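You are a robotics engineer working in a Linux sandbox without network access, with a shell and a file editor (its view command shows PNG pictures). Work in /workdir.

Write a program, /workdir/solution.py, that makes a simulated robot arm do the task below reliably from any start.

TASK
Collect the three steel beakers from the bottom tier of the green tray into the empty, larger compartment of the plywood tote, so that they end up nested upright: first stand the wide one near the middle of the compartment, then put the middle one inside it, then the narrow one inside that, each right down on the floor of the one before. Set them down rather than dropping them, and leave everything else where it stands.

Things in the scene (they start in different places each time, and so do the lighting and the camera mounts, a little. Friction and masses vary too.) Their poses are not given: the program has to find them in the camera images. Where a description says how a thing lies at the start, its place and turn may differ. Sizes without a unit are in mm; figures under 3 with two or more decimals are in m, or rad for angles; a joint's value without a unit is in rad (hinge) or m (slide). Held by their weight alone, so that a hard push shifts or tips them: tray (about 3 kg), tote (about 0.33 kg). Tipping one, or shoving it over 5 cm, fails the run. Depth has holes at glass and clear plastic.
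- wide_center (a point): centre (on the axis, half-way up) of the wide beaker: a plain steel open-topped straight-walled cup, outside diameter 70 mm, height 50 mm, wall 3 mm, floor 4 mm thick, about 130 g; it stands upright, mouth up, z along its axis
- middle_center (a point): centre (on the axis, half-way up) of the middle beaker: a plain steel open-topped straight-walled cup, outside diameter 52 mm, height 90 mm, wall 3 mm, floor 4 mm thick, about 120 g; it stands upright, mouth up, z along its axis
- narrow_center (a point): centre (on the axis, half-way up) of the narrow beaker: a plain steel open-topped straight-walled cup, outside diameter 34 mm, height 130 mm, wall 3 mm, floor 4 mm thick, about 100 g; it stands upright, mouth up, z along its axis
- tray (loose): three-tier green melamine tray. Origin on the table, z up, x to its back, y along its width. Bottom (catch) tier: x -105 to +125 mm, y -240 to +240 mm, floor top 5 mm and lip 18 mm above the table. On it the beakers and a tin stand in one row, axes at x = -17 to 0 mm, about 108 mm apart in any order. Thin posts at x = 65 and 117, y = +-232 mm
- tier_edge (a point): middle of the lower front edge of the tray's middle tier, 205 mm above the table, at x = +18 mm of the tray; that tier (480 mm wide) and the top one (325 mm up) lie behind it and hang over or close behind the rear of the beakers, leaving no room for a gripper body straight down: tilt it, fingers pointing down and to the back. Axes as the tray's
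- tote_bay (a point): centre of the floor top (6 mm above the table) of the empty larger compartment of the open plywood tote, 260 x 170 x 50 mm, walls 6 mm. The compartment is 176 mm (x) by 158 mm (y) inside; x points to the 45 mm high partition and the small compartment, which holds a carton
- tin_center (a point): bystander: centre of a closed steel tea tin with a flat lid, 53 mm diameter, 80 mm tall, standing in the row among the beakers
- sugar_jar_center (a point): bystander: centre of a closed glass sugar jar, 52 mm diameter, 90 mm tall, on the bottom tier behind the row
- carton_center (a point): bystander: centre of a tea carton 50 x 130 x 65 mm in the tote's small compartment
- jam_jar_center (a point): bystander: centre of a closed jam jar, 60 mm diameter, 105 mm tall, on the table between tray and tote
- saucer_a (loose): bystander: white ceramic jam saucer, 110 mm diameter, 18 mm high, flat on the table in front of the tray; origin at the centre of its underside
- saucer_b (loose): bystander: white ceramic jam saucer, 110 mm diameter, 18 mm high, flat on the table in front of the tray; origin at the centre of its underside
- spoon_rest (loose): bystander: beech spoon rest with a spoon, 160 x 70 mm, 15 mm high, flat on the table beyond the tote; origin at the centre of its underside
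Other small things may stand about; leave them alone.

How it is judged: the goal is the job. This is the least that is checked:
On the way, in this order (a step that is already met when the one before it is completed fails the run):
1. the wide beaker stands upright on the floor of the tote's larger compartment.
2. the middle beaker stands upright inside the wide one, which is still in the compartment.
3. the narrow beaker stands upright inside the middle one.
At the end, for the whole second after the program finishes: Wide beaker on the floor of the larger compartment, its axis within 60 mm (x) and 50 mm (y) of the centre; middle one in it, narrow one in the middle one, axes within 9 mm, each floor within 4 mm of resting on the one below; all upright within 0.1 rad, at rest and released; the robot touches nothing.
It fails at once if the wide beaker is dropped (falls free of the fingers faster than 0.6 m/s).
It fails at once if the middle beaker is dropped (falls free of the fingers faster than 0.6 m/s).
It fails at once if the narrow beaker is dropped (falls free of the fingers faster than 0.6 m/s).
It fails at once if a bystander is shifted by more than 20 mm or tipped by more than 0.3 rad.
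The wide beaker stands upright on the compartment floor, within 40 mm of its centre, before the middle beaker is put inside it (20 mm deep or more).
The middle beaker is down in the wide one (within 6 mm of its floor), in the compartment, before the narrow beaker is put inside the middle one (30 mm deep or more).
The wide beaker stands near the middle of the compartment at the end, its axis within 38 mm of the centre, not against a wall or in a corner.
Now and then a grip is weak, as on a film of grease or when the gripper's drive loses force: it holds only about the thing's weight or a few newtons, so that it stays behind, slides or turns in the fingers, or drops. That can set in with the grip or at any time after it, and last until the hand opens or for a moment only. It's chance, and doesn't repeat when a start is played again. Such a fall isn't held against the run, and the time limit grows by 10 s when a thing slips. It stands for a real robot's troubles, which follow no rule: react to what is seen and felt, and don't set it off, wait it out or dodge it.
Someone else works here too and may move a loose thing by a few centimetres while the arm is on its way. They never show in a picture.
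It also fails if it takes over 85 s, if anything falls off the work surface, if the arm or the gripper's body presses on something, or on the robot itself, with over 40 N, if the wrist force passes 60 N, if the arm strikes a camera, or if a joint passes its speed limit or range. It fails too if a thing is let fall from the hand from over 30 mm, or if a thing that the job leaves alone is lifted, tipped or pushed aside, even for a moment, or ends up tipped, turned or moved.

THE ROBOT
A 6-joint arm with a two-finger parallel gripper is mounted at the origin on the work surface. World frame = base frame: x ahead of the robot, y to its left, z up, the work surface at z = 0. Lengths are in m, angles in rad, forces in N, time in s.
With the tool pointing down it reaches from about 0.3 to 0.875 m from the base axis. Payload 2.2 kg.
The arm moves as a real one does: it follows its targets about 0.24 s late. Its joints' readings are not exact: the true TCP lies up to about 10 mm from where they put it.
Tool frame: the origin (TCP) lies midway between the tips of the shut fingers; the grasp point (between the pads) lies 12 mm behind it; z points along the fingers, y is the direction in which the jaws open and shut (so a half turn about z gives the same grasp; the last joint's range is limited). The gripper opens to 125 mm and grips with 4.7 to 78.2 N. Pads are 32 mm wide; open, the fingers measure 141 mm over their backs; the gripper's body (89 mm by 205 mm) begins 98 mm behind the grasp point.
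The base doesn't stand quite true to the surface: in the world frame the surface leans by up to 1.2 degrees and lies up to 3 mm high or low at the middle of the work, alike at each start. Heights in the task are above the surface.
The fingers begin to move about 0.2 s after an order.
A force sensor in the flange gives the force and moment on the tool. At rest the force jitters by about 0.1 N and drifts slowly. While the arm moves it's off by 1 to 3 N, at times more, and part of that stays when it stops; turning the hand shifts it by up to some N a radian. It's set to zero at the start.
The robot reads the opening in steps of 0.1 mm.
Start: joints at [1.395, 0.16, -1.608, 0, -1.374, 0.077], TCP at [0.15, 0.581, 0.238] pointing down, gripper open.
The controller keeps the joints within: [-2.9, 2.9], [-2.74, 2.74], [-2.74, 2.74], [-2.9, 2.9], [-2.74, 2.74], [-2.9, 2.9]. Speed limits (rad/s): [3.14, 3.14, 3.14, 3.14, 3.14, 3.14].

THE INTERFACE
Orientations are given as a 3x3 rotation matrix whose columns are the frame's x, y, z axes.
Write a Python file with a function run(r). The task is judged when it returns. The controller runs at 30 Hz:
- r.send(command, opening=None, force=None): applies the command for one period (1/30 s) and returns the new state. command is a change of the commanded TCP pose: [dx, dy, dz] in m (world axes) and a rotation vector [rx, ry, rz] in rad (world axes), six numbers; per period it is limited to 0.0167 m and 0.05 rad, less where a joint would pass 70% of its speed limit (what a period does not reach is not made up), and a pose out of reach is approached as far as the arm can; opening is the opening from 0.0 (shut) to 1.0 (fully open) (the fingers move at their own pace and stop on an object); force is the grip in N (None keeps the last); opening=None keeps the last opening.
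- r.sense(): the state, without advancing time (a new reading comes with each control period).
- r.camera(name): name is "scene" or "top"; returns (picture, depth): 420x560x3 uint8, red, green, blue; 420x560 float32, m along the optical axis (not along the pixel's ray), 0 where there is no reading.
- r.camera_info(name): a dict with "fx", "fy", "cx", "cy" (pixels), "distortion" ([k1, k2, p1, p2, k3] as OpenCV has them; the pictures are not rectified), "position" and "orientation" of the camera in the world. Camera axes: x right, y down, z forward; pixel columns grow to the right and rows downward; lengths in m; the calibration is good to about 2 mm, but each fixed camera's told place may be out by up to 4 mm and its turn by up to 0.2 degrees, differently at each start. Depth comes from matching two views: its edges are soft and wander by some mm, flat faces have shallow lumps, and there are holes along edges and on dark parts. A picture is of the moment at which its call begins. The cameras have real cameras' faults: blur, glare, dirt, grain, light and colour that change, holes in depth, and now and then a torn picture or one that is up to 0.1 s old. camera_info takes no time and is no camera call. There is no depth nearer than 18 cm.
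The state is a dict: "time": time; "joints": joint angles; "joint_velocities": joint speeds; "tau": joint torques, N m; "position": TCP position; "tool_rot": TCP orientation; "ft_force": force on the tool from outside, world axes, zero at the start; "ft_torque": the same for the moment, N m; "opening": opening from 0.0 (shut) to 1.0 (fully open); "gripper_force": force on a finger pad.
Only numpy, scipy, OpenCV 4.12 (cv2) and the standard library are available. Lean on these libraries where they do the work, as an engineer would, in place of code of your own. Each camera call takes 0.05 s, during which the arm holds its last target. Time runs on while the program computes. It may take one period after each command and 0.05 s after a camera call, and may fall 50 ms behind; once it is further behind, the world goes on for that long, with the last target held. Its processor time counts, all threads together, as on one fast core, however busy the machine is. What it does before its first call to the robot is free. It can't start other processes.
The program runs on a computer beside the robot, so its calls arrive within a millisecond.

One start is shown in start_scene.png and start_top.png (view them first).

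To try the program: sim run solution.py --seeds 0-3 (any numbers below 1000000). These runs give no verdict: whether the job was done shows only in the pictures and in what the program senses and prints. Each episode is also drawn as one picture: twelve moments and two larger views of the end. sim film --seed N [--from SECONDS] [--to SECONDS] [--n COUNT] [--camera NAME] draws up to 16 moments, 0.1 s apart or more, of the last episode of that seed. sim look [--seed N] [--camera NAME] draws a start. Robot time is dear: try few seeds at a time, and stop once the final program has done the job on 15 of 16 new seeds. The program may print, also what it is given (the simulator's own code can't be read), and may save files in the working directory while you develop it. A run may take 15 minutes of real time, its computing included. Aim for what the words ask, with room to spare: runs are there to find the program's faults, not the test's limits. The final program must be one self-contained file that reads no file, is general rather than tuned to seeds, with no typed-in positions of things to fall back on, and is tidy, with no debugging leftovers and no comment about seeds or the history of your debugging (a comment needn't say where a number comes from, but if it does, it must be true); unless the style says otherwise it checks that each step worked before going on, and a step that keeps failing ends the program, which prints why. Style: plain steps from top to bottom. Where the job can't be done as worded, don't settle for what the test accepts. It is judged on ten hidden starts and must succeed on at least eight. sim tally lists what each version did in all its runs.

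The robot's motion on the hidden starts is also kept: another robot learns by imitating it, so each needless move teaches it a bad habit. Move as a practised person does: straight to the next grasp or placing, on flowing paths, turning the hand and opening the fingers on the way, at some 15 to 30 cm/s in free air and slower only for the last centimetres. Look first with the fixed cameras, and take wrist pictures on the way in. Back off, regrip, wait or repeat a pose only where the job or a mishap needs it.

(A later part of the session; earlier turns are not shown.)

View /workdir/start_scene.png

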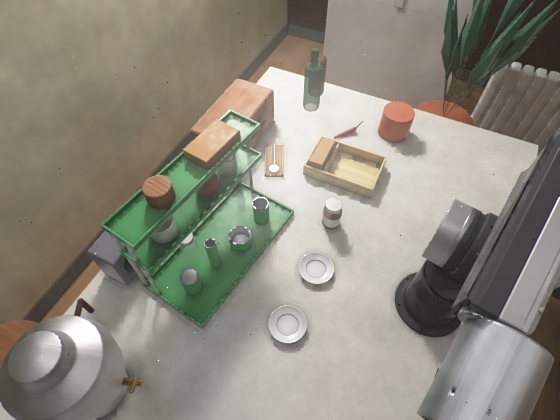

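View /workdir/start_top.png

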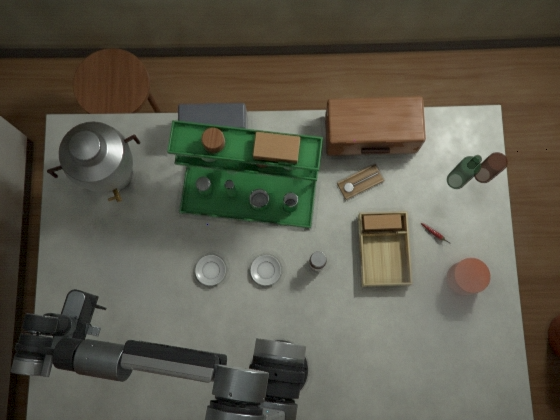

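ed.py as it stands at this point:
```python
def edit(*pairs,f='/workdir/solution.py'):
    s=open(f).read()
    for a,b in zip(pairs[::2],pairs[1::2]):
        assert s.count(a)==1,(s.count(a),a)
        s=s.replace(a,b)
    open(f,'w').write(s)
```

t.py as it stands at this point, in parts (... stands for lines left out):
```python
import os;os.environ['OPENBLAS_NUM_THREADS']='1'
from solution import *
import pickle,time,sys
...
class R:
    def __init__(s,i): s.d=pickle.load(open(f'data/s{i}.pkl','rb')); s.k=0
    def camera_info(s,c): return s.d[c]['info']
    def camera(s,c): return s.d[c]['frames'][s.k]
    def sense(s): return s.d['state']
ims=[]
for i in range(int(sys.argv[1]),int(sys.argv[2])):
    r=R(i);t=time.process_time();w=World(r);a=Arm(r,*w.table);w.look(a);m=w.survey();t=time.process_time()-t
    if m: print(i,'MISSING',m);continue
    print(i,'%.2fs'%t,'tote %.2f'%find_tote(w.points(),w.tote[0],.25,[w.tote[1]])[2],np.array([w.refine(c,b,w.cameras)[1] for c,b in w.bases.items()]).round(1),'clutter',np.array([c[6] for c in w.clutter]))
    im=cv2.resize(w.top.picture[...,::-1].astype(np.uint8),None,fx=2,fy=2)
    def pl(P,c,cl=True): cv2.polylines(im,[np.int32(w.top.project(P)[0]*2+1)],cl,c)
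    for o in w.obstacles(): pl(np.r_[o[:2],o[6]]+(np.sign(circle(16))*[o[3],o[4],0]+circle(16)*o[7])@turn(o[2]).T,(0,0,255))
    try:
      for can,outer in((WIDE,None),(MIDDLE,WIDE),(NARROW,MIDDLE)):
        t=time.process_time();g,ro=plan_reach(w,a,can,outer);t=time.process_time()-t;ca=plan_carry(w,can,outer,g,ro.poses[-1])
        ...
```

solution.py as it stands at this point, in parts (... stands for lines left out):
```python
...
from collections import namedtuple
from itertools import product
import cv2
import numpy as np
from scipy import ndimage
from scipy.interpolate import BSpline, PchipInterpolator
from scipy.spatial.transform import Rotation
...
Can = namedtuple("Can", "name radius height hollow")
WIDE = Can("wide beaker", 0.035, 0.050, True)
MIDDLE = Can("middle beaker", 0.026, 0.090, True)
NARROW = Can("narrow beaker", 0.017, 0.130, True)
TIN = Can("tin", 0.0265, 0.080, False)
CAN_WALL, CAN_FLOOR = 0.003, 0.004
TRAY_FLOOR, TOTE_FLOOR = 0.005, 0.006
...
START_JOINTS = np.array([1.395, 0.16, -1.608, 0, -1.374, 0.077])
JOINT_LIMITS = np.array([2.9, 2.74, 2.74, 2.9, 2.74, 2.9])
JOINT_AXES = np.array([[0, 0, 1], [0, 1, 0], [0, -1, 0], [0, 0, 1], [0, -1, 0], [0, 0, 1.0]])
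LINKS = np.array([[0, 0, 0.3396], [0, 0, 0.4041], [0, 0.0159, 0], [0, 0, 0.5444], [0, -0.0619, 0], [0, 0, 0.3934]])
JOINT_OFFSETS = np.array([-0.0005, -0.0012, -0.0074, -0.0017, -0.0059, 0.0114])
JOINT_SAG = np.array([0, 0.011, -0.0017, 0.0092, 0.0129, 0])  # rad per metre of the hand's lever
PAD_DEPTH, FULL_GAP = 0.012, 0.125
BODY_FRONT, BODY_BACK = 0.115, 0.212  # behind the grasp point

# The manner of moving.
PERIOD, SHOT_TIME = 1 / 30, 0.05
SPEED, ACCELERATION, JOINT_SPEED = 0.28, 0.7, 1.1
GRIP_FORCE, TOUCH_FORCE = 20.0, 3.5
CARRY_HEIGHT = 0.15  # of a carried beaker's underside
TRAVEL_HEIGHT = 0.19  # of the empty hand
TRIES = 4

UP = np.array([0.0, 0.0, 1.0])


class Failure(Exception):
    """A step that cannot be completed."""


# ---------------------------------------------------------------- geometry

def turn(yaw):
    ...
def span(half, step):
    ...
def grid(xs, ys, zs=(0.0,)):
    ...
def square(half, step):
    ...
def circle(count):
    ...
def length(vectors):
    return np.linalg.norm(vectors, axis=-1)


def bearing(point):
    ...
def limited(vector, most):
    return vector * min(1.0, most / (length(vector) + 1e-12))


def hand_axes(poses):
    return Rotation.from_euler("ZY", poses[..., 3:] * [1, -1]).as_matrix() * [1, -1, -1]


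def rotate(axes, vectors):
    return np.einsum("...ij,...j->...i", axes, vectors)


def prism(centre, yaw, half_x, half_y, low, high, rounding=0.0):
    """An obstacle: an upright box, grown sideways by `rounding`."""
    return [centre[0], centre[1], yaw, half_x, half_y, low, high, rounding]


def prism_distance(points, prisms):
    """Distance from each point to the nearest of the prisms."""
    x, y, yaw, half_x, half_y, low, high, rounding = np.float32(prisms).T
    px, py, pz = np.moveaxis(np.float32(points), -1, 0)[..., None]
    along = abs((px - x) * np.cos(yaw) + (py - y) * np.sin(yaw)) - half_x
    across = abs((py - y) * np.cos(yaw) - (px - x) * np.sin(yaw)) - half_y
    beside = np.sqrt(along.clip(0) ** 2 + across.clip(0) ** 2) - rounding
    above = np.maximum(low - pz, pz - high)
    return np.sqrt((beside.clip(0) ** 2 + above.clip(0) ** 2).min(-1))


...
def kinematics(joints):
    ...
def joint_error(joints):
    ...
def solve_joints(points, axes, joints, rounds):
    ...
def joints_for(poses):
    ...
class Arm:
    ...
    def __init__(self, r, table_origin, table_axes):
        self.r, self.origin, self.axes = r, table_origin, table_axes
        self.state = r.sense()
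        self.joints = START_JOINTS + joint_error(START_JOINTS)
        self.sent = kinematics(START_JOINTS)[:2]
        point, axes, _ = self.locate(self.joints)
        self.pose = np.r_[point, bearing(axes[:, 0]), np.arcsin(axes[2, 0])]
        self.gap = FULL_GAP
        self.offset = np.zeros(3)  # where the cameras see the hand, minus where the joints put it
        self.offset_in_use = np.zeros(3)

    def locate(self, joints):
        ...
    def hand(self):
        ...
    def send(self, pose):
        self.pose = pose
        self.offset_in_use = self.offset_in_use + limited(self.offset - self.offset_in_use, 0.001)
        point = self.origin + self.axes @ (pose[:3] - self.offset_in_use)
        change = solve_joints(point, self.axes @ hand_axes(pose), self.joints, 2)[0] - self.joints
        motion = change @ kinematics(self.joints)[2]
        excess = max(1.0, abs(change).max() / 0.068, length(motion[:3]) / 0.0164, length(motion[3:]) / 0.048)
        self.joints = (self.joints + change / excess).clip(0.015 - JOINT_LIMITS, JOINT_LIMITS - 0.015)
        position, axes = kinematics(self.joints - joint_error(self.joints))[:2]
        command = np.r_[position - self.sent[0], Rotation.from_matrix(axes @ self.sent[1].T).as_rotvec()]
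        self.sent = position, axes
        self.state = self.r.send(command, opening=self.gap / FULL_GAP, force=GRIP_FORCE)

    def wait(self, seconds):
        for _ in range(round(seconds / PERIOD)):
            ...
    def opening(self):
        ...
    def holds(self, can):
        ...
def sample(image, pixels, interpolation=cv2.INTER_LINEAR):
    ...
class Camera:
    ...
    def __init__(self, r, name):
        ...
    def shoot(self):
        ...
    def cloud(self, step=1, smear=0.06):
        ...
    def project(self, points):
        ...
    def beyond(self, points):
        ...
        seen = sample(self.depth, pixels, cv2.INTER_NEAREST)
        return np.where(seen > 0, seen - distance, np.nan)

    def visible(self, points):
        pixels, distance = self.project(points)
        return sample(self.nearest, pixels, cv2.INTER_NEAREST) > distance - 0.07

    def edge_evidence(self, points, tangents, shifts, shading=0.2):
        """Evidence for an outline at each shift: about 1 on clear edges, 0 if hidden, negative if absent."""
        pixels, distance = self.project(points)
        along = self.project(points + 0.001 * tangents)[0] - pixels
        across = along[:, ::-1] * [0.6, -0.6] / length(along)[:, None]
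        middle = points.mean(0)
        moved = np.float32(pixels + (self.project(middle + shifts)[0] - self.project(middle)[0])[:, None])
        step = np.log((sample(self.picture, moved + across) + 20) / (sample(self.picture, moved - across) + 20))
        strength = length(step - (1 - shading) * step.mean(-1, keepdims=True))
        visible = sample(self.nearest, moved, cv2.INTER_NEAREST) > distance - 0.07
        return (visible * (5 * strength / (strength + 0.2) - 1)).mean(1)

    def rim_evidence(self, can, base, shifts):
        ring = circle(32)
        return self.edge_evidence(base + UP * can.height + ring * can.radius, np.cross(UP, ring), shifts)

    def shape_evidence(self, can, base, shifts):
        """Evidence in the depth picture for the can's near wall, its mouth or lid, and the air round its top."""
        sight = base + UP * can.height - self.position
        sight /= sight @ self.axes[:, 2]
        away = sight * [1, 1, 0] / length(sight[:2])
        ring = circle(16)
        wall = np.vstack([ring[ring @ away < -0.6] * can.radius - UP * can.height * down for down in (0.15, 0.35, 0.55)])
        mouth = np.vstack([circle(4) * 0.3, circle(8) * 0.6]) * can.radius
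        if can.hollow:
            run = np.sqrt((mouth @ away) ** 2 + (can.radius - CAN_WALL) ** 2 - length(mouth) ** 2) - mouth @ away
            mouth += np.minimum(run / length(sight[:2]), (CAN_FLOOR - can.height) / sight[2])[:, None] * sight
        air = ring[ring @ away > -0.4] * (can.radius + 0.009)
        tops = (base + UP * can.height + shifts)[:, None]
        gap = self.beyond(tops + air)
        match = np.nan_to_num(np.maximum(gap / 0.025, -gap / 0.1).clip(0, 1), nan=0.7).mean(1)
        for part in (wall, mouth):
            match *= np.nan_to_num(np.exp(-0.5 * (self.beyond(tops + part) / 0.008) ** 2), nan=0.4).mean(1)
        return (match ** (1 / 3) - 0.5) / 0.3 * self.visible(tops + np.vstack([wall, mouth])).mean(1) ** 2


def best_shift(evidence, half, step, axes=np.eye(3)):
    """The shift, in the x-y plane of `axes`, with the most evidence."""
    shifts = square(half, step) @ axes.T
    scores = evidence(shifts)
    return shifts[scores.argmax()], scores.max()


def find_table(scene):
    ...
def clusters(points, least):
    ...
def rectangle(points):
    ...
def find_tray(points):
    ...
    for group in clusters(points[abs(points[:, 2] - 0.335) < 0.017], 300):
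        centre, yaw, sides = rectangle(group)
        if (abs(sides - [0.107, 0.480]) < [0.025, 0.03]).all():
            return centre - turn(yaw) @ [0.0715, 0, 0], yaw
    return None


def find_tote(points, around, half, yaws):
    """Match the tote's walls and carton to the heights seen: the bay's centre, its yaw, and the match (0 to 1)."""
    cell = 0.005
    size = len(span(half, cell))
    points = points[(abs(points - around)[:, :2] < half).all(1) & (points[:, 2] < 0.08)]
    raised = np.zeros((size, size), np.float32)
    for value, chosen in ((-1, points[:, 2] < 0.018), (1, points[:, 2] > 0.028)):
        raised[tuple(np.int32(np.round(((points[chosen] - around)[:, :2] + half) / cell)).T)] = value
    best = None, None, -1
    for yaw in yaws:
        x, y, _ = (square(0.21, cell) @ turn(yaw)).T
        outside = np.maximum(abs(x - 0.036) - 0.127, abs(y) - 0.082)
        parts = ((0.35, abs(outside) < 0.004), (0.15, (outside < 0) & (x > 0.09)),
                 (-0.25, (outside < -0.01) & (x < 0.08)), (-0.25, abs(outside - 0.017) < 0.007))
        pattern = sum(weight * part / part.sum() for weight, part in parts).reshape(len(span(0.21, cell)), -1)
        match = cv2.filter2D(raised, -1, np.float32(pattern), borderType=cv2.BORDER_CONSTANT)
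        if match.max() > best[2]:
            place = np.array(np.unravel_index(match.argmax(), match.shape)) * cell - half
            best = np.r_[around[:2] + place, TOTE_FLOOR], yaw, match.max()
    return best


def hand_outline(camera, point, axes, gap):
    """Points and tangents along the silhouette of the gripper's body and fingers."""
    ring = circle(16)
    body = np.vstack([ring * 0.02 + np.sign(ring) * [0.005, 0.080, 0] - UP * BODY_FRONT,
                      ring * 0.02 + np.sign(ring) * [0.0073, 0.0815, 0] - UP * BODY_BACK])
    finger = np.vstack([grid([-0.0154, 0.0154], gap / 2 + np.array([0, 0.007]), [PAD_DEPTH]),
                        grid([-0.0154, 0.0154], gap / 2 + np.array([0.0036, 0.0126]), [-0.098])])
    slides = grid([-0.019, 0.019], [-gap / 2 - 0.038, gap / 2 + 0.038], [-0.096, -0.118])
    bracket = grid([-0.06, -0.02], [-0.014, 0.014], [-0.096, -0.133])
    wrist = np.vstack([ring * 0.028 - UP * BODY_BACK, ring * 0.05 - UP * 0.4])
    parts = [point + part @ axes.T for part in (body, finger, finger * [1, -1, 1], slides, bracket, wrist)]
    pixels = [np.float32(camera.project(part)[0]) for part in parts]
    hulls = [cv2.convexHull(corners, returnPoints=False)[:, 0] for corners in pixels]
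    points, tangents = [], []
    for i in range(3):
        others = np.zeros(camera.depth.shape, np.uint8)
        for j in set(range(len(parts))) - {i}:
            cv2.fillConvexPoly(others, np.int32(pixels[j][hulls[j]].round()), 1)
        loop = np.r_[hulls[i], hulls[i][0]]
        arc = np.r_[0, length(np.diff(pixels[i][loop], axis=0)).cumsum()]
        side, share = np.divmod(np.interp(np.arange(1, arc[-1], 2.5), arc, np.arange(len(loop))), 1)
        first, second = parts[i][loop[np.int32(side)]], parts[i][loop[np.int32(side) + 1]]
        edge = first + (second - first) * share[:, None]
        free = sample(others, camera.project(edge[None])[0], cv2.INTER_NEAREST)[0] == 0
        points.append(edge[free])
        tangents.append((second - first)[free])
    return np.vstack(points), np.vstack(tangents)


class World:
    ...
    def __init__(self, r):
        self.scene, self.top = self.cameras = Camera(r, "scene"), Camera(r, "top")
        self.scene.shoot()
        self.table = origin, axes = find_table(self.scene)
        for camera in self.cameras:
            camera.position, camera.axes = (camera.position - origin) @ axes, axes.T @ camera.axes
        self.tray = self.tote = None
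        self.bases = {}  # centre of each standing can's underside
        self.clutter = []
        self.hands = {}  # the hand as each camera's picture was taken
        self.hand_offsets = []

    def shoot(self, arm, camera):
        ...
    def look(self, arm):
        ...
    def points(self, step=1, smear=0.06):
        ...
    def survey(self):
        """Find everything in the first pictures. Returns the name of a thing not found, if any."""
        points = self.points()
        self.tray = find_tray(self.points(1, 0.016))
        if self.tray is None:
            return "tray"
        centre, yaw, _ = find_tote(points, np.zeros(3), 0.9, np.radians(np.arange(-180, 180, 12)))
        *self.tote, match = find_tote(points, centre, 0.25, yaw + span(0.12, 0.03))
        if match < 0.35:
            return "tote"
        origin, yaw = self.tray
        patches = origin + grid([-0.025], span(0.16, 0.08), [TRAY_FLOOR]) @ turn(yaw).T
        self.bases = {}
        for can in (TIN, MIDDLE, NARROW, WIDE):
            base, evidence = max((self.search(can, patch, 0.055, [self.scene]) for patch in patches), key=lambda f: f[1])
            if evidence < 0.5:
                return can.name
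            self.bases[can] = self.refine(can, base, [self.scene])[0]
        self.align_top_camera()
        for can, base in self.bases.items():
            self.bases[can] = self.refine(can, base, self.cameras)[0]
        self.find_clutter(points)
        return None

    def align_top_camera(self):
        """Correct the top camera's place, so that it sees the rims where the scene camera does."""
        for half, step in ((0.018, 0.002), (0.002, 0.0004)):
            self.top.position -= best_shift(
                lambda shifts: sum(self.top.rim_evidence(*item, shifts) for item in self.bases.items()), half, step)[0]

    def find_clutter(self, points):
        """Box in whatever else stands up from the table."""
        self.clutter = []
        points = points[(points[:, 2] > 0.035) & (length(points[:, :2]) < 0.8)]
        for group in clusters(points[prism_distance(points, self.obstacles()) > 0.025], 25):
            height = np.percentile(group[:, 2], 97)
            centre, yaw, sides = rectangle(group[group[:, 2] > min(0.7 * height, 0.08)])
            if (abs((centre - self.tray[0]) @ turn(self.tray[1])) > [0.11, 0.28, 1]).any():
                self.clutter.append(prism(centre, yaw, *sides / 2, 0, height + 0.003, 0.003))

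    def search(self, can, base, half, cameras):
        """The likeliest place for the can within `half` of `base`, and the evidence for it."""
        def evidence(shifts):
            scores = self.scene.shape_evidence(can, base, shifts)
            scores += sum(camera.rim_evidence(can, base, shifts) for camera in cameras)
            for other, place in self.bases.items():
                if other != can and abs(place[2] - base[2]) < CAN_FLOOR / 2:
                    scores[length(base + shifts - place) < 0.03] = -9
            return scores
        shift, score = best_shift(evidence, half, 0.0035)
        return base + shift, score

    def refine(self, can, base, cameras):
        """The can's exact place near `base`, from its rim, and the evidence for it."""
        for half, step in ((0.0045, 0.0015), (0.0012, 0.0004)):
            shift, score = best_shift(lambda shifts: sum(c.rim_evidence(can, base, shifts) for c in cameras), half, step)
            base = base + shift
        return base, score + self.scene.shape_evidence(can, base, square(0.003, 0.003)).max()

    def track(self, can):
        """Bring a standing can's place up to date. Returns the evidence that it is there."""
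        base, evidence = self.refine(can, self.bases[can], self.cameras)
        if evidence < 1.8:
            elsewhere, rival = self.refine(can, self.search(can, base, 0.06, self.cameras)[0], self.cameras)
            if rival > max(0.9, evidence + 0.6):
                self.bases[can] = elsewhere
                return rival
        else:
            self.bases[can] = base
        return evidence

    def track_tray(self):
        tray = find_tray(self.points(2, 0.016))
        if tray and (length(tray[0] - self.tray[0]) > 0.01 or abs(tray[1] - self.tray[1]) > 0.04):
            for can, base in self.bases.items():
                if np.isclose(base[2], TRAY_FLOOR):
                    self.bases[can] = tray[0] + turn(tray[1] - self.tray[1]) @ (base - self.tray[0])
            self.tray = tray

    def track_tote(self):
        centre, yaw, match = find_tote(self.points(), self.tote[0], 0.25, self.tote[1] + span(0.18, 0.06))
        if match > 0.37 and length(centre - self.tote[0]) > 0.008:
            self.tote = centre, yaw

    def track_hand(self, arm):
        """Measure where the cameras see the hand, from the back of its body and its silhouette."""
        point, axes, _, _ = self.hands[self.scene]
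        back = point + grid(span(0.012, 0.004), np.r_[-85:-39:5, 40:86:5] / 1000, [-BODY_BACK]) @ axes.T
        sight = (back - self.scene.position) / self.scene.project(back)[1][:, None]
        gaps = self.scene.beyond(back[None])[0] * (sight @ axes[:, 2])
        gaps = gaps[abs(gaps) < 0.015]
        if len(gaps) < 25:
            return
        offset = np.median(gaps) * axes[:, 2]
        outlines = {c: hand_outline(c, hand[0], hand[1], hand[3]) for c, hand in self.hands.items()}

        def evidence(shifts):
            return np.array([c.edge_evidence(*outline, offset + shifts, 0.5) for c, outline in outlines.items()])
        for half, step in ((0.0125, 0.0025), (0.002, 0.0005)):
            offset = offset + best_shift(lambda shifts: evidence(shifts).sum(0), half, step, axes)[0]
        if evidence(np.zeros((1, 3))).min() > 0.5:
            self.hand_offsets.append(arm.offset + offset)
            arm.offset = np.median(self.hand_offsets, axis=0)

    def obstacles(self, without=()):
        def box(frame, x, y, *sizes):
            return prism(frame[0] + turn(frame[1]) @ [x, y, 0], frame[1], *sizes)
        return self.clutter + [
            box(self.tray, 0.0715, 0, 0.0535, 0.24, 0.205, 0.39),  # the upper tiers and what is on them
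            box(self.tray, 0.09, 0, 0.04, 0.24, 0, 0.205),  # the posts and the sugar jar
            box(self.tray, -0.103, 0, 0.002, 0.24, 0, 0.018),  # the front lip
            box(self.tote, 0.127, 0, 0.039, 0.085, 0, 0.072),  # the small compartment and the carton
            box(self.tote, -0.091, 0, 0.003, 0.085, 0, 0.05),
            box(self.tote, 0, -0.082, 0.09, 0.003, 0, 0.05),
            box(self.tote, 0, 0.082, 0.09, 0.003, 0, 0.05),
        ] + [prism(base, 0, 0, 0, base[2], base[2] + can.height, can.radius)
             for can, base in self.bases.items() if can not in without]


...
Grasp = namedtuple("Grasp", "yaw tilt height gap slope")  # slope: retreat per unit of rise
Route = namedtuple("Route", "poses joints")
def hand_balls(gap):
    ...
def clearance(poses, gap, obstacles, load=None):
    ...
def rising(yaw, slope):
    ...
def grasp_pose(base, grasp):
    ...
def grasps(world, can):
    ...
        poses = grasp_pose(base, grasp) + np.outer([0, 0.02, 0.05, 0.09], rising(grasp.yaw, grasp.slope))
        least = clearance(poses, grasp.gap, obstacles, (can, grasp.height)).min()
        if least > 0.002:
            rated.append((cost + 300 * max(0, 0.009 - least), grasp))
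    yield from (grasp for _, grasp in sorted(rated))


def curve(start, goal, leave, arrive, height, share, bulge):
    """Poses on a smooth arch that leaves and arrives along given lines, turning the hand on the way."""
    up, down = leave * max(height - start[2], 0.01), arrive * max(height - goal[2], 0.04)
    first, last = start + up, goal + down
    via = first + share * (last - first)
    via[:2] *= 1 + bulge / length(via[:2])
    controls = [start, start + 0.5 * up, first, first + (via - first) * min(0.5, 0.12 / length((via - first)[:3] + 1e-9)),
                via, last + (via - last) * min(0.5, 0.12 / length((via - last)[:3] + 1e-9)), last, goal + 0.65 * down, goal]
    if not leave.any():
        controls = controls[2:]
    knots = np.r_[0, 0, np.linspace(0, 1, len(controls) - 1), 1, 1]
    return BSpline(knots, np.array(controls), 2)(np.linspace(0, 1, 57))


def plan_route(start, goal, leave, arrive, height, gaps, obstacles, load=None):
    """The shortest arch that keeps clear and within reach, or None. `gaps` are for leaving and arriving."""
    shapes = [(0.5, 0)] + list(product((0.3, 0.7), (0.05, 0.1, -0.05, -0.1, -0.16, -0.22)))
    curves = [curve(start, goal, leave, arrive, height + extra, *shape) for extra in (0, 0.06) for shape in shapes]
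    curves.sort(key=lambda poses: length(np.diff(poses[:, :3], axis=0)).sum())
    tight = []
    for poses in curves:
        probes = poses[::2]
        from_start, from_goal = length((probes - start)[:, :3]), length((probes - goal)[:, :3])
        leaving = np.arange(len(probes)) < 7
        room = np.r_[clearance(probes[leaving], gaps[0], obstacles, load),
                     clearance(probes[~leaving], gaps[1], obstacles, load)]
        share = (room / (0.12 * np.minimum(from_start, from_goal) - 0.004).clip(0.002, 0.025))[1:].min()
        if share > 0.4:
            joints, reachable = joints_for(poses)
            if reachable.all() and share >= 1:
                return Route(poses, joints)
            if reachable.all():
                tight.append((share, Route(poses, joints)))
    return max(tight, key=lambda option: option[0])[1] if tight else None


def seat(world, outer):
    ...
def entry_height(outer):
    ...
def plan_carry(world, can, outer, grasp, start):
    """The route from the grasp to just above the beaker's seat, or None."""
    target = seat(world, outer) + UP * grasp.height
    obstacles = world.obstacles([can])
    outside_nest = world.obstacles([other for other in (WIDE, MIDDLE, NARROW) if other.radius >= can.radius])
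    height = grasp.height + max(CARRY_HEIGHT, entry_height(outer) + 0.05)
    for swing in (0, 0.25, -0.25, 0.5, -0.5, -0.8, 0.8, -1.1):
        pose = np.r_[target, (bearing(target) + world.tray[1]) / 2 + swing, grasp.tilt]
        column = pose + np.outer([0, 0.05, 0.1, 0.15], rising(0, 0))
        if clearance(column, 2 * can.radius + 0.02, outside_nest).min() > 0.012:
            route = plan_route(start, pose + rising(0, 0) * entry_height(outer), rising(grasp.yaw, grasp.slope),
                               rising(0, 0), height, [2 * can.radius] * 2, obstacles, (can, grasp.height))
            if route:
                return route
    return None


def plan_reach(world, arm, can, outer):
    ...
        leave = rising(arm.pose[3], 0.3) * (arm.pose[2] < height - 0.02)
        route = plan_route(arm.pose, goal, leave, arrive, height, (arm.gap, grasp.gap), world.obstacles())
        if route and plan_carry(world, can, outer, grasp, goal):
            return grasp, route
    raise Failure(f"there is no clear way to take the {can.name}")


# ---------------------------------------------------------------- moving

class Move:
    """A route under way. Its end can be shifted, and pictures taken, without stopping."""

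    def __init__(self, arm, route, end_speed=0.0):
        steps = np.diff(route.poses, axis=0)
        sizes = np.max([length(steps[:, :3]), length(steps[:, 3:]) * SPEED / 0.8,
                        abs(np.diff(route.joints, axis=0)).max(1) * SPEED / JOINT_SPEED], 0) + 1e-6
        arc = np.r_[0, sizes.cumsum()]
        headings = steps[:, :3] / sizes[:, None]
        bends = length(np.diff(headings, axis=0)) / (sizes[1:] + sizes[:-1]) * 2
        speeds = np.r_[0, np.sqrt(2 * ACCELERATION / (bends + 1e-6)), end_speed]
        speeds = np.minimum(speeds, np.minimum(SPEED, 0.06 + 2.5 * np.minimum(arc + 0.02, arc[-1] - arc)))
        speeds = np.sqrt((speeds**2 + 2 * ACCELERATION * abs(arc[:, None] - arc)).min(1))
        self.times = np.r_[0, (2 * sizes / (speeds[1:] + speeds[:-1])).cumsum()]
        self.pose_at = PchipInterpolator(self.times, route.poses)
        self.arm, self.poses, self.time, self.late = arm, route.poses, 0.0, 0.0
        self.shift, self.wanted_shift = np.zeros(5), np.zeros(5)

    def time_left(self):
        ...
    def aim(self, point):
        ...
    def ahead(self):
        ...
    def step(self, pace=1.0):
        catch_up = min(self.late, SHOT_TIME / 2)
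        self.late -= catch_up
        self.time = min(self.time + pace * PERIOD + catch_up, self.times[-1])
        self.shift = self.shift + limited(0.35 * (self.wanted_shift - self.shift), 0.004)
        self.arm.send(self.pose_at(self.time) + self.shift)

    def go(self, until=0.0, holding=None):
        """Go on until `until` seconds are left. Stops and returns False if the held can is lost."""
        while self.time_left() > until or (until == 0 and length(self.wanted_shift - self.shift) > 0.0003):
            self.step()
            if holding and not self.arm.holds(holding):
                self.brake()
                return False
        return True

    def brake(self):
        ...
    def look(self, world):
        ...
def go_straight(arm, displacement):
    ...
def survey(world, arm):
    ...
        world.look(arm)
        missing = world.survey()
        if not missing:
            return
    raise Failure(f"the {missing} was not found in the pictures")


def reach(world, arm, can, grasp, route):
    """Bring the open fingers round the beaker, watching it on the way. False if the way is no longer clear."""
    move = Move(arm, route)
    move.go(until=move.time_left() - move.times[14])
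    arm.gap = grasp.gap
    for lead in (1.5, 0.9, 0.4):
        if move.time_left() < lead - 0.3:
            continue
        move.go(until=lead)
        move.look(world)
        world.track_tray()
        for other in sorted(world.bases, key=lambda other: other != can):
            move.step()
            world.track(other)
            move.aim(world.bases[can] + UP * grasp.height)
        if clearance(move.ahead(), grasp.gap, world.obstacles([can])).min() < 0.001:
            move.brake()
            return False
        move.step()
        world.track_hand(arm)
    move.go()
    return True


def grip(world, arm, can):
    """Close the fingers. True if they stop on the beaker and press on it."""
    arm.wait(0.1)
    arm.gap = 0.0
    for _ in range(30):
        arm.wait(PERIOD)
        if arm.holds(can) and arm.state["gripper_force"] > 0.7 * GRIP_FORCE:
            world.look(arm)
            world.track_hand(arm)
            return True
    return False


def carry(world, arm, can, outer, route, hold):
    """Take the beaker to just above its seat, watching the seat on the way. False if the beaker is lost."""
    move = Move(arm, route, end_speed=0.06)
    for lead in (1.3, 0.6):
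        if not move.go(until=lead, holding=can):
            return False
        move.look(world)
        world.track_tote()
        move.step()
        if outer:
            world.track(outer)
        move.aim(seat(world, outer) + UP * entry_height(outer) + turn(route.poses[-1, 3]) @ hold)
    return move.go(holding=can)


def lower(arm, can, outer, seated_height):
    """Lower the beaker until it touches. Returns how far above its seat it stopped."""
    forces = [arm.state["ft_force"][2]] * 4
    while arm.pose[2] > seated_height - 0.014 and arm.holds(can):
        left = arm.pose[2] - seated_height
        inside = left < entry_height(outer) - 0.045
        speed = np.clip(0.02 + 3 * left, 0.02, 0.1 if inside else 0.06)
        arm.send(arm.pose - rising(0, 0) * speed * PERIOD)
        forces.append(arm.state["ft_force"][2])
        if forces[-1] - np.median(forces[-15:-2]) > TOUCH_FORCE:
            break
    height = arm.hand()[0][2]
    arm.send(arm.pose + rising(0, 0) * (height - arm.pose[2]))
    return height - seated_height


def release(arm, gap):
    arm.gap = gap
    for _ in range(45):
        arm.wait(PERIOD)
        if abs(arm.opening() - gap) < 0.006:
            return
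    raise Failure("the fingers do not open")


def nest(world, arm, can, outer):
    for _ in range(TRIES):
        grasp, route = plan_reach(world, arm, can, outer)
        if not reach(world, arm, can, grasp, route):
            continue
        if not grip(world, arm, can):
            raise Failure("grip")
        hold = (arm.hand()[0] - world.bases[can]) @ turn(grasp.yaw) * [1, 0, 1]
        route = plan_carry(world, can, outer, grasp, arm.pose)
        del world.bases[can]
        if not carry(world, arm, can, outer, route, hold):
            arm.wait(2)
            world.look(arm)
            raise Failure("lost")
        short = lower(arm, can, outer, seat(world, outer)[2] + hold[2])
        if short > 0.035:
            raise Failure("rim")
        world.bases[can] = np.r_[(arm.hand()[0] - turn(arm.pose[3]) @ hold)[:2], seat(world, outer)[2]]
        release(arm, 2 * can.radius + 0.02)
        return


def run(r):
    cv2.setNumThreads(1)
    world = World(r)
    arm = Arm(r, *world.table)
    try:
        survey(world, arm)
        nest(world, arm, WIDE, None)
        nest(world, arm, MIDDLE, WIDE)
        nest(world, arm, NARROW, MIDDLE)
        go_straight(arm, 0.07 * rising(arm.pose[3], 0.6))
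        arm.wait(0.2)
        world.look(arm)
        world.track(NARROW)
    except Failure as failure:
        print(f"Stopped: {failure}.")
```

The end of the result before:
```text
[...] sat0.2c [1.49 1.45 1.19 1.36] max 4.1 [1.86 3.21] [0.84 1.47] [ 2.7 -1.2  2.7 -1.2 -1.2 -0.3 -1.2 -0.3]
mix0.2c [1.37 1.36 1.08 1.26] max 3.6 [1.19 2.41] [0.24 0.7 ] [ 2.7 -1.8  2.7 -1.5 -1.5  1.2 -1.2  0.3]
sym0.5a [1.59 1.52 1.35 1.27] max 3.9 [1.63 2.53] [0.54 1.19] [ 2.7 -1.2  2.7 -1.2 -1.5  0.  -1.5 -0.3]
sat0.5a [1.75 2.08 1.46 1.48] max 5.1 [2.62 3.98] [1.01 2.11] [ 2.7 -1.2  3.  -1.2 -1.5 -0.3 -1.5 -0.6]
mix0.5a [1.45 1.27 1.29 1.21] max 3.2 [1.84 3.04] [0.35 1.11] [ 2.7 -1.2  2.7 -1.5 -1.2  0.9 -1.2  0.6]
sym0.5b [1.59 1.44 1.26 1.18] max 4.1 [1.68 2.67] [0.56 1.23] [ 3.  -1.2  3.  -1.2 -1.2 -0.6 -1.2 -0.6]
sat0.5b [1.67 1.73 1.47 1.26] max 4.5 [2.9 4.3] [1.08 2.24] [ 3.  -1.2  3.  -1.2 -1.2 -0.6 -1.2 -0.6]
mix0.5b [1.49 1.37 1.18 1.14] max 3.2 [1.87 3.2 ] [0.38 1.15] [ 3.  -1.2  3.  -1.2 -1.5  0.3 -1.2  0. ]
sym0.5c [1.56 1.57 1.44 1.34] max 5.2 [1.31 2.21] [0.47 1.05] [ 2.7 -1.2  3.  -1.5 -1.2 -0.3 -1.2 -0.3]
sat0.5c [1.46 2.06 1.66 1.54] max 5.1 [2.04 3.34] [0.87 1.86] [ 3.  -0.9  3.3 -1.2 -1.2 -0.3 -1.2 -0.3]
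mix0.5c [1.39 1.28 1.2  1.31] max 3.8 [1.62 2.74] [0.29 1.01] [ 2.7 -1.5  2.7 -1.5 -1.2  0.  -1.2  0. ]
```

```bash
cd /workdir; cat >> ed.py <<'E'
def between(a,b,new,f='/workdir/solution.py'):
    s=open(f).read();assert s.count(a)==1,a;i=s.index(a);j=s.index(b,i+1) if b else len(s);open(f,'w').write(s[:i]+new+s[j:])
E
python3 - <<'E'
from ed import *
between('    def edge_evidence(','    def shape_evidence','''    def colour_steps(self, layers, shifts, shading):
        """Colour steps (each below 1 in size) from one layer of points to the next, for each shift of them all,
        and which points are in view. `shading` is the weight of a step in brightness against one in hue."""
        pixels, distance = self.project(layers)
        middle = layers.mean((0, 1))
        moves = (self.project(middle + shifts)[0] - self.project(middle)[0])[:, None]
        steps = np.diff([np.log(sample(self.picture, layer + moves) + 20) for layer in pixels], axis=0)
        steps = steps @ np.float32(np.eye(3) - (1 - shading) / 3)
        steps /= length(steps)[..., None] + 0.2
        return steps, sample(self.nearest, pixels[1] + moves, cv2.INTER_NEAREST) > distance[1] - 0.07

    def edge_evidence(self, points, tangents, shifts):
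        """Evidence for an outline at each shift: about 1 on clear edges, 0 if hidden, negative if absent."""
        across = np.cross(points - self.position, tangents)
        across *= (0.6 * self.project(points)[1] / self.focal[0] / length(across))[:, None]
        steps, visible = self.colour_steps(np.array([points - across, points + across]), shifts, 0.5)
        return (visible * (5 * length(steps[0]) - 1)).mean(1)

    def rim_evidence(self, can, base, shifts):
        """Like evidence for a rim: colour steps that are the same all round it, whether it glares or not."""
        rings = circle(24) * (can.radius + np.array([-0.007, -0.0035, 0, 0.0035]))[:, None, None]
        steps, visible = self.colour_steps(base + UP * can.height + rings, shifts, 0.25)
        common = (np.float32(visible)[:, None] @ steps)[:, :, 0] / 24
        return 2.8 * length(length(common).T) - 0.5 * np.sqrt(visible.mean(1))

''')
edit('return np.linalg.norm(vectors, axis=-1)','return np.sqrt(np.einsum("...i,...i", vectors, vectors))')
between('def find_tote(','def hand_outline','''def match_tote(points, around, half, yaws):
    """Match the tote's walls and carton to the heights seen: (match, bay centre, yaw) per yaw, the best first."""
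    cell = 0.005
    size = len(span(half, cell))
    points = points[(abs(points - around)[:, :2] < half).all(1) & (points[:, 2] < 0.08)]
    raised = np.zeros((size, size), np.float32)
    for value, chosen in ((-1, points[:, 2] < 0.018), (1, points[:, 2] > 0.028)):
        raised[tuple(np.int32(np.round(((points[chosen] - around)[:, :2] + half) / cell)).T)] = value
    matches = []
    for yaw in yaws:
        x, y, _ = (square(0.21, cell) @ turn(yaw)).T
        outside = np.maximum(abs(x - 0.036) - 0.127, abs(y) - 0.082)
        parts = ((0.35, abs(outside) < 0.004), (0.15, (outside < 0) & (x > 0.09)),
                 (-0.25, (outside < -0.01) & (x < 0.08)), (-0.25, abs(outside - 0.017) < 0.007))
        pattern = sum(weight * part / part.sum() for weight, part in parts).reshape(len(span(0.21, cell)), -1)
        match = cv2.filter2D(raised, -1, np.float32(pattern), borderType=cv2.BORDER_CONSTANT)
        place = np.array(np.unravel_index(match.argmax(), match.shape)) * cell - half
        matches.append((match.max(), np.r_[around[:2] + place, TOTE_FLOOR], yaw))
    return sorted(matches, key=score, reverse=True)


def tote_outline(centre, yaw):
    """Points and tangents along the outer edge of the tote's rim."""
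    sides = grid(0.036 + span(0.12, 0.016), [-0.085, 0.085], [0.044])
    ends = grid([-0.094, 0.166], span(0.075, 0.012), [0.044])
    tangents = np.repeat(np.eye(3)[:2], [len(sides), len(ends)], axis=0)
    return centre + np.vstack([sides, ends]) @ turn(yaw).T, tangents @ turn(yaw).T


''')
edit('''    return shifts[scores.argmax()], scores.max()
''','''    return scores.max(), shifts[scores.argmax()]


def score(option):
    return option[0]
''','"""The shift, in the x-y plane of `axes`, with the most evidence."""','"""The most evidence, and the shift in the x-y plane of `axes` that has it."""',
'''        self.clutter = []
        self.hands''','''        self.sureness = {}  # the best evidence so far for each of those places
        self.stack = []  # the beakers set down in the tote
        self.clutter = []
        self.hands''','half, step, axes)[0]','half, step, axes)[1]','key=lambda option: option[0]','key=score')
between('        centre, yaw, _ = find_tote(','    def find_clutter','''        totes = []
        for _, centre, yaw in match_tote(points, np.zeros(3), 0.9, np.radians(np.arange(-180, 180, 12)))[:3]:
            match, centre, yaw = match_tote(points, centre, 0.25, yaw + span(0.12, 0.04))[0]
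            totes.append((match + 0.1 * self.fit_tote(centre, [yaw], 0.012)[0], centre, yaw))
        evidence, *self.tote = max(totes, key=score)
        if evidence < 0.38:
            return "tote"
        origin, yaw = self.tray
        patches = origin + grid([-0.025], span(0.16, 0.08), [TRAY_FLOOR]) @ turn(yaw).T
        self.bases = {}
        for can in (TIN, MIDDLE, NARROW, WIDE):
            evidence, self.bases[can] = max((self.search(can, patch, 0.052, [self.scene]) for patch in patches), key=score)
            if evidence < 0.7:
                return can.name
        self.align_top_camera()
        for can, base in self.bases.items():
            self.sureness[can], self.bases[can] = self.refine(can, base, self.cameras)
        self.find_clutter(points)
        return None

    def align_top_camera(self):
        """Correct the top camera's place, so that it sees the rims where the scene camera does."""
        for half, step in ((0.018, 0.002), (0.002, 0.0004)):
            self.top.position -= best_shift(
                lambda shifts: sum(self.top.rim_evidence(*item, shifts) for item in self.bases.items()), half, step)[1]

''')
between('    def search(','    def track_hand','''    def search(self, can, base, half, cameras):
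        """The evidence for the can's likeliest place within `half` of `base`, and that place."""
        def evidence(shifts):
            scores = self.scene.shape_evidence(can, base, shifts)
            scores += sum(camera.rim_evidence(can, base, shifts) for camera in cameras)
            for other, place in self.bases.items():
                if other != can and other not in self.stack:
                    scores[length(base + shifts - place) < 0.025] = -9
            return scores
        return self.refine(can, base + best_shift(evidence, half, 0.004)[1], cameras)

    def refine(self, can, base, cameras):
        """The evidence for the can within a few millimetres of `base`, and its exact place, from its rim."""
        for half, step in ((0.003, 0.0015), (0.0012, 0.0004)):
            rim, shift = best_shift(lambda shifts: sum(c.rim_evidence(can, base, shifts) for c in cameras), half, step)
            base = base + shift
        return rim + self.scene.shape_evidence(can, base, square(0.003, 0.003)).max(), base

    def track(self, can):
        """Bring a standing can's place up to date. True if it has been moved."""
        evidence, base = self.refine(can, self.bases[can], self.cameras)
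        if evidence < 1.5:
            rival, elsewhere = self.search(can, base, 0.056, self.cameras)
            if rival > max(0.7, evidence + 0.6):
                evidence, base = rival, elsewhere
        shift = base - self.bases[can]
        moved = length(shift) > 0.006
        if moved or evidence > self.sureness[can]:
            self.sureness[can] = evidence
            if can not in self.stack:
                self.bases[can] = base
            elif moved:  # otherwise the arm knows best where it left the stack
                self.bases.update({member: self.bases[member] + shift for member in self.stack})
        return moved

    def track_tray(self):
        self.tray = find_tray(self.points(2, 0.016)) or self.tray

    def fit_tote(self, centre, yaws, half):
        fits = []
        for yaw in yaws:
            outline = tote_outline(centre, yaw)
            evidence, shift = best_shift(lambda s: sum(c.edge_evidence(*outline, s) for c in self.cameras), half, 0.004)
            fits.append((evidence, centre + shift, yaw))
        return max(fits, key=score)

    def track_tote(self):
        centre, yaw = self.tote
        here = self.fit_tote(centre, yaw + span(0.04, 0.04), 0.008)[0]
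        in_view = sum(camera.visible(tote_outline(centre, yaw)[0][None]).mean() for camera in self.cameras)
        if in_view > 0.5 and here < 0.45 * in_view:
            rival, *elsewhere = self.fit_tote(centre, yaw + span(0.21, 0.07), 0.052)
            if rival > here + 0.3:
                self.tote = elsewhere

''')
between('def curve(','def plan_route','''def curve(start, goal, leave, arrive, height, share, bulge):
    """Poses on a smooth arch through `height` that turns the hand on the way. It sets off upwards, veering
    along `leave`, bends by `bulge` away from the robot at `share` of the way, and comes down along `arrive`."""
    up, down = leave * max(height - start[2], 0.01), arrive * max(height - goal[2], 0.04)
    first, last = start + up, goal + down
    via = first + share * (last - first)
    via[:2] *= 1 + bulge / length(via[:2])
    after, before = (end + (via - end) * 0.12 / max(0.24, length((via - end)[:3])) for end in (first, last))
    controls = [first, after, via, before, last]
    if leave.any():
        controls = [start, start + 0.35 * up[2] * RISE] + controls
    if arrive.any():
        controls += [goal + 0.65 * down, goal]
    knots = np.r_[0, 0, np.linspace(0, 1, len(controls) - 1), 1, 1]
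    return BSpline(knots, np.array(controls), 2)(np.linspace(0, 1, 57))


''')
edit('UP = np.array([0.0, 0.0, 1.0])\n','UP = np.array([0.0, 0.0, 1.0])\nRISE = np.array([0.0, 0.0, 1.0, 0.0, 0.0])\n')
between('def reach(',None,'''def reach(world, arm, can, grasp, route):
    """Bring the open fingers round the beaker, watching it on the way. False if the way is no longer clear."""
    move = Move(arm, route)
    move.go(until=move.time_left() - move.times[14])
    arm.gap = grasp.gap
    watched = [can] + [other for other in world.bases if other != can and other not in world.stack[:-1]]
    for lead in (1.5, 0.9, 0.45):
        if move.time_left() < lead - 0.3:
            continue
        move.go(until=lead)
        move.look(world)
        moved = False
        for other in watched:
            moved |= world.track(other)
            move.aim(world.bases[can] + UP * grasp.height)
            if length(move.wanted_shift - move.shift) > 0.005 + 0.08 * max(0, move.time_left() - 0.45):
                move.brake()
                return False
            move.step()
        if moved:
            world.track_tray()
            if clearance(move.ahead(), grasp.gap, world.obstacles([can])).min() < 0.004:
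                move.brake()
                return False
        world.track_hand(arm)
    move.go()
    return True


def grip(arm, can):
    """Close the fingers. True if they stop on the beaker and press on it."""
    arm.gap = 0.0
    for _ in range(25):
        arm.wait(PERIOD)
        if arm.holds(can) and arm.state["gripper_force"] > 0.7 * GRIP_FORCE:
            return True
    return False


def release(arm, gap):
    arm.gap = gap
    for _ in range(45):
        arm.wait(PERIOD)
        if abs(arm.opening() - gap) < 0.009:
            return
    raise Failure("the fingers do not open")


def carry(world, arm, can, outer, route, hold):
    """Take the beaker to just above its seat, watching the seat on the way. False if the beaker is lost."""
    move = Move(arm, route, can, end_speed=0.06)
    for lead in (1.5, 1.0, 0.5):
        move.go(until=lead)
        move.look(world)
        if not arm.holds(can):
            break
        if outer:
            world.track(outer)
        else:
            world.track_tote()
        move.aim(seat(world, outer) + UP * entry_height(outer) + turn(route.poses[-1, 3]) @ hold)
    move.go()
    if not arm.holds(can):
        move.brake()
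    return arm.holds(can)


def lower(arm, can, outer, seated_height):
    """Lower the beaker until it touches. Returns how far above its seated height the hand stopped."""
    forces = [arm.state["ft_force"][2]] * 4
    while arm.pose[2] > seated_height - 0.012 and arm.holds(can):
        left = arm.pose[2] - seated_height
        inside = left < entry_height(outer) - 0.045
        arm.send(arm.pose - RISE * PERIOD * np.clip(0.02 + 3 * left, 0.018, 0.1 if inside else 0.06))
        forces.append(arm.state["ft_force"][2])
        if forces[-1] - np.median(forces[-15:-2]) > TOUCH_FORCE:
            break
    lag = arm.hand()[0][2] - arm.pose[2]
    stop = arm.pose + RISE * lag
    arm.send(stop + RISE * min(0.6 * lag, 0.004))  # counters the motion still under way
    arm.wait(PERIOD)
    arm.send(stop)
    return stop[2] - seated_height


def mean_wrench(arm):
    readings = []
    for _ in range(10):
        arm.wait(PERIOD)
        readings.append([arm.state["ft_force"], arm.state["ft_torque"]])
    return np.mean(readings, axis=0)


def caught_side(arm, hold):
    """Ease the beaker off the rim it rests on, and feel in which direction from its axis it was caught."""
    arm.send(arm.pose - RISE * 0.0004)
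    arm.wait(0.4)
    pressed = mean_wrench(arm)
    arm.send(arm.pose + RISE * 0.004)
    arm.wait(0.4)
    force, moment = pressed - mean_wrench(arm)
    underside = FLANGE_DEPTH * hand_axes(arm.pose)[:, 2] - turn(arm.pose[3]) @ hold
    side = np.cross(UP, moment - np.cross(underside, force))
    return side / length(side)


def set_down(world, arm, can, outer, hold):
    """Seat the beaker by touch, correcting its place if it catches on a rim, and let go. False if it is lost."""
    for _ in range(TRIES):
        short = lower(arm, can, outer, seat(world, outer)[2] + hold[2])
        if not arm.holds(can):
            return False
        if short < LONGEST_SLIDE:
            world.add_to_stack(can, np.r_[(arm.pose[:3] - turn(arm.pose[3]) @ hold)[:2], seat(world, outer)[2]])
            release(arm, 2 * can.radius + 0.02)
            return True
        side = caught_side(arm, hold)
        go_straight(arm, 0.05 * RISE)
        arm.wait(0.2)
        world.look(arm)
        world.track_tote()
        if not (outer and world.track(outer)):
            hold = hold - 0.005 * side @ turn(arm.pose[3])
        above = seat(world, outer) + turn(arm.pose[3]) @ hold + UP * (short + 0.025)
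        go_straight(arm, np.r_[above - arm.pose[:3], 0, 0])
    raise Failure(f"the {can.name} does not go down on to its seat")


def recover(world, arm, can, outer, spot):
    """Draw the hand out of the cameras' way and find the beaker that was missed or lost near `spot`."""
    Move(arm, plan_aside(world, arm, spot)).go()
    for _ in range(TRIES):
        arm.wait(0.25)
        world.look(arm)
        if world.find_again(can, spot, seat(world, outer)):
            return
    raise Failure(f"the {can.name} was lost and is not standing anywhere near")


def nest(world, arm, can, outer):
    """Fetch the beaker and stand it in `outer`, or on the tote's floor if that is None."""
    for _ in range(TRIES):
        grasp, route = plan_reach(world, arm, can, outer)
        if not reach(world, arm, can, grasp, route):
            continue
        check_stack(world)
        if not grip(arm, can):
            weak = arm.holds(can)
            release(arm, grasp.gap)
            if not (weak and grip(arm, can)):
                print(f"No firm grip on the {can.name}; looking again.")
                release(arm, grasp.gap)
                recover(world, arm, can, outer, world.bases.pop(can))
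                continue
        hold = (arm.pose[:3] - world.bases[can]) @ turn(grasp.yaw) * [1, 0, 1]
        route = plan_carry(world, can, outer, grasp, arm.pose)
        if not route:
            release(arm, grasp.gap)
            continue
        del world.bases[can]
        if not (carry(world, arm, can, outer, route, hold) and set_down(world, arm, can, outer, hold)):
            print(f"The {can.name} slipped from the fingers; looking for it.")
            recover(world, arm, can, outer, arm.last_held * [1, 1, 0])
        if can in world.stack:
            return
    raise Failure(f"the {can.name} could not be moved in {TRIES} tries")


def check_stack(world):
    """The beaker set down last must have been seen standing there since."""
    if world.stack and world.sureness[world.stack[-1]] < 0.15:
        raise Failure(f"the {world.stack[-1].name} is not seen standing where it was set down")


def withdraw(world, arm):
    """Draw the hand clear of the stack, and look at it."""
    Move(arm, plan_aside(world, arm, world.bases[NARROW] + UP * NARROW.height, 0.02)).go()
    arm.wait(0.2)
    world.look(arm)
    world.track(NARROW)


def run(r):
    cv2.setNumThreads(1)
    world = World(r)
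    arm = Arm(r, *world.table)
    try:
        survey(world, arm)
        nest(world, arm, WIDE, None)
        nest(world, arm, MIDDLE, WIDE)
        nest(world, arm, NARROW, MIDDLE)
        withdraw(world, arm)
        check_stack(world)
        print("The three beakers stand nested in the tote.")
    except Failure as failure:
        print(f"Stopped: {failure}.")
''')
between('    def go(self','    def brake','''    def go(self, until=0.0):
        """Go on until `until` seconds are left, or the carried can is lost."""
        while self.time_left() > until or (until == 0 and length(self.wanted_shift - self.shift) > 0.0003):
            if self.load and not self.arm.holds(self.load):
                return
            self.step()

''')
edit('def __init__(self, arm, route, end_speed=0.0):','def __init__(self, arm, route, load=None, end_speed=0.0):',
'self.arm, self.poses, self.time, self.late = arm, route.poses, 0.0, 0.0','self.arm, self.poses, self.load = arm, route.poses, load\n        self.time, self.late = 0.0, 0.0',
'''force=GRIP_FORCE)
''','''force=GRIP_FORCE)
        if self.opening() > 1.8 * NARROW.radius:
            self.last_held = self.hand()[0]
''','''        self.gap = FULL_GAP
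''','''        self.gap = FULL_GAP
        self.last_held = point  # where the fingers last had room for a beaker between them
''',
'BODY_FRONT, BODY_BACK = 0.115, 0.212 ','BODY_FRONT, BODY_BACK, FLANGE_DEPTH = 0.115, 0.212, 0.255 ',
'TRIES = 4\n','LONGEST_SLIDE = 0.036  # of a beaker in the fingers, short of falling out\nTRIES = 4\n',
'''    def obstacles(self''','''    def add_to_stack(self, can, base):
        self.stack.append(can)
        self.bases[can], self.sureness[can] = base, -1.0

    def find_again(self, can, spot, seat):
        """Look for a lost beaker standing near `spot`; it may have come down on its seat. True if found."""
        patches = np.r_[spot[:2], TRAY_FLOOR] + square(0.1, 0.1)
        evidence, base = max((self.search(can, patch, 0.052, self.cameras) for patch in patches), key=score)
        if evidence < 1.3:
            return False
        if length((base - seat)[:2]) < (0.009 if self.stack else 0.02):
            self.add_to_stack(can, self.refine(can, np.r_[base[:2], seat[2]], self.cameras)[1])
        else:
            on_table = self.refine(can, base * [1, 1, 0], self.cameras)
            floors = [box(self.tray, 0.01, 0, 0.115, 0.24, 0, 1), box(self.tote, 0, 0, 0.088, 0.079, 0, 1)]
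            self.sureness[can], self.bases[can] = on_table if prism_distance(base, floors) else (evidence, base)
        return True

    def obstacles(self''',
'''        def box(frame, x, y, *sizes):
            return prism(frame[0] + turn(frame[1]) @ [x, y, 0], frame[1], *sizes)
''','','''def prism_distance''','''def box(frame, x, y, *sizes):
    """A prism placed in a frame (origin, yaw)."""
    return prism(frame[0] + turn(frame[1]) @ [x, y, 0], frame[1], *sizes)


def prism_distance''',
'''

# ---------------------------------------------------------------- moving''','''

def plan_aside(world, arm, spot, margin=0.05):
    """The shortest retreat after which the hand is `margin` clear of both cameras' sight of `spot`."""
    shifts = grid([0, -0.04, -0.08, -0.13], span(0.24, 0.06), [max(0.06, TRAVEL_HEIGHT - arm.pose[2])])
    goals = arm.pose + np.c_[shifts @ turn(arm.pose[3]).T, np.zeros((len(shifts), 2))]
    centres, radii = hand_balls(arm.gap)
    balls = goals[:, None, :3] + centres @ hand_axes(arm.pose).T - spot
    costs = length(shifts)
    for camera in world.cameras:
        sight = (camera.position - spot) / length(camera.position - spot)
        costs += 60 * margin * (margin - (length(np.cross(balls, sight)) - radii).min(1)).clip(0)
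    for goal in goals[costs.argsort()]:
        if joints_for(goal[None])[1][0]:
            poses = np.array([arm.pose, arm.pose + (goal - arm.pose) * RISE, goal])
            poses = BSpline([0, 0, 0, 1, 1, 1], poses, 2)(np.linspace(0, 1, 25))
            joints, reachable = joints_for(poses)
            room = clearance(poses, arm.gap, world.obstacles())
            if reachable[1:].all() and room.min() >= min(0.004, room[0]):
                return Route(poses, joints)
    raise Failure("there is no clear way to draw the hand back")


# ---------------------------------------------------------------- moving''',
'''def rotate(axes, vectors):
    return np.einsum("...ij,...j->...i", axes, vectors)


''','')
s=open('solution.py').read().replace('rising(0, 0)','RISE');open('solution.py','w').write(s)
between("hook(World,'track',","hook(World,'track_hand'",'''hook(World,'refine',lambda v,p,*a:G.setdefault('rf',[]).append(v))
hook(World,'track',lambda v,p,s,c,*a:note('track',c.name[:4]+'*'*(c in s.stack),*[('%.1f '%e)+str((b-p)[:2]*1e3) for e,b in G['rf']],'MOVED' if v else ''),lambda s,c,*a:(G.update(rf=[]),s.bases[c])[1])
hook(World,'fit_tote',lambda v,p,s,c,*a:note('track tote %.2f'%v[0],(v[1]-c)[:2]*1e3))
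''',f='wrap.txt')
edit("'measure_hold',","'caught_side',",f='wrap.txt')
edit("'tote %.2f'%find_tote(w.points(),w.tote[0],.25,[w.tote[1]])[2],np.array([w.refine(c,b,w.cameras)[1] for c,b in w.bases.items()]).round(1)","'tote %.2f %.2f yaw %.2f'%(match_tote(w.points(),w.tote[0],.25,[w.tote[1]])[0][0],w.fit_tote(w.tote[0],w.tote[1]+span(.04,.04),.008)[0],w.tote[1]),np.array([w.fit_tote(w.tote[0]+turn(w.tote[1])@d,w.tote[1]+span(.04,.04),.008)[0] for d in ([.025,0,0],[0,.025,0],[0,-.025,0])]).round(2),np.array(list(w.sureness.values())).round(1)",f='t.py')
E
python3 t.py 0 24 | grep -v '^     '
```

```text
0 0.45s tote 0.57 2.34 yaw 0.12 [0.68 1.24 0.15] [2.8 3.1 2.7 2.4] clutter [0.113 0.11 ]
1 0.43s tote 0.47 1.52 yaw -0.04 [ 0.72  0.57 -0.11] [3.3 2.9 2.7 3.1] clutter [0.117 0.111 0.149]
2 0.42s tote 0.57 2.38 yaw -0.17 [0.74 1.31 0.32] [3.6 3.1 2.6 3.5] clutter [0.116 0.109]
3 0.42s tote 0.63 2.54 yaw -0.17 [0.68 1.09 0.08] [3.7 3.6 3.5 3.7] clutter [0.116 0.108]
4 0.42s tote 0.57 2.26 yaw -0.17 [ 0.74  1.12 -0.01] [4.2 3.4 3.  2. ] clutter [0.114 0.11 ]
5 0.42s tote 0.57 1.70 yaw -0.21 [ 0.56  0.91 -0.11] [4.1 3.3 3.3 2.8] clutter [0.115 0.111]
6 0.44s tote 0.61 2.89 yaw -0.08 [0.98 1.19 0.48] [3.5 3.4 2.9 3.3] clutter [0.118 0.106 0.14 ]
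7 0.43s tote 0.53 2.13 yaw 0.17 [1.11 0.9  0.08] [3.4 3.3 3.4 3.2] clutter [0.116 0.108 0.157]
8 0.43s tote 0.59 2.64 yaw -0.08 [0.67 1.34 0.42] [3.7 3.5 3.1 3.4] clutter [0.116 0.109]
9 0.41s tote 0.48 1.95 yaw 0.21 [ 1.46  1.33 -0.08] [3.4 3.2 2.8 3.3] clutter [0.117 0.109 0.142]
10 0.41s tote 0.58 1.99 yaw 0.17 [0.72 0.35 0.23] [3.7 3.3 3.1 3.2] clutter [0.117 0.112 0.161]
11 0.40s tote 0.60 1.21 yaw -0.17 [-0.02  0.36 -0.4 ] [3.2 2.5 2.5 2.8] clutter [0.115 0.107]
12 0.41s tote 0.61 2.04 yaw -0.17 [1.19 0.96 0.1 ] [3.6 3.1 3.  3.3] clutter [0.116 0.108 0.149]
13 0.41s tote 0.56 2.40 yaw -0.25 [0.86 1.19 0.04] [3.2 2.9 2.4 3. ] clutter [0.116 0.111]
14 0.41s tote 0.57 2.35 yaw 0.09 [2.02 1.2  0.39] [3.1 2.8 3.  3.5] clutter [0.114 0.111]
15 0.39s tote 0.56 2.14 yaw -0.09 [ 1.86  0.87 -0.17] [3.6 2.7 3.3 3.2] clutter [0.115 0.11 ]
16 0.42s tote 0.53 2.26 yaw 0.17 [1.49 0.89 0.21] [3.4 3.  3.1 2.7] clutter [0.116 0.11  0.157]
17 0.39s tote 0.37 1.76 yaw 0.04 [ 0.56  1.02 -0.24] [3.1 3.2 2.2 2.9] clutter [0.117 0.11  0.139]
18 0.41s tote 0.50 2.10 yaw 0.04 [ 1.61  0.74 -0.1 ] [3.  3.2 2.8 3.1] clutter [0.113 0.111 0.141]
19 0.42s tote 0.39 2.16 yaw 0.04 [ 1.1   0.81 -0.15] [3.2 3.2 3.1 2.9] clutter [0.112 0.116 0.15 ]
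20 0.42s tote 0.57 1.99 yaw 0.25 [0.66 1.03 0.25] [3.6 3.5 2.9 3.7] clutter [0.116 0.109 0.121]
21 0.39s tote 0.57 2.63 yaw -0.21 [0.75 1.2  0.37] [3.1 2.8 2.5 2.4] clutter [0.116 0.11 ]
22 0.38s tote 0.57 2.14 yaw 0.17 [0.51 1.17 0.28] [3.4 2.8 2.4 3. ] clutter [0.117 0.111]
23 0.41s tote 0.60 2.55 yaw -0.13 [0.48 1.47 0.54] [4.1 3.5 3.1 3.7] clutter [0.116 0.113]
```

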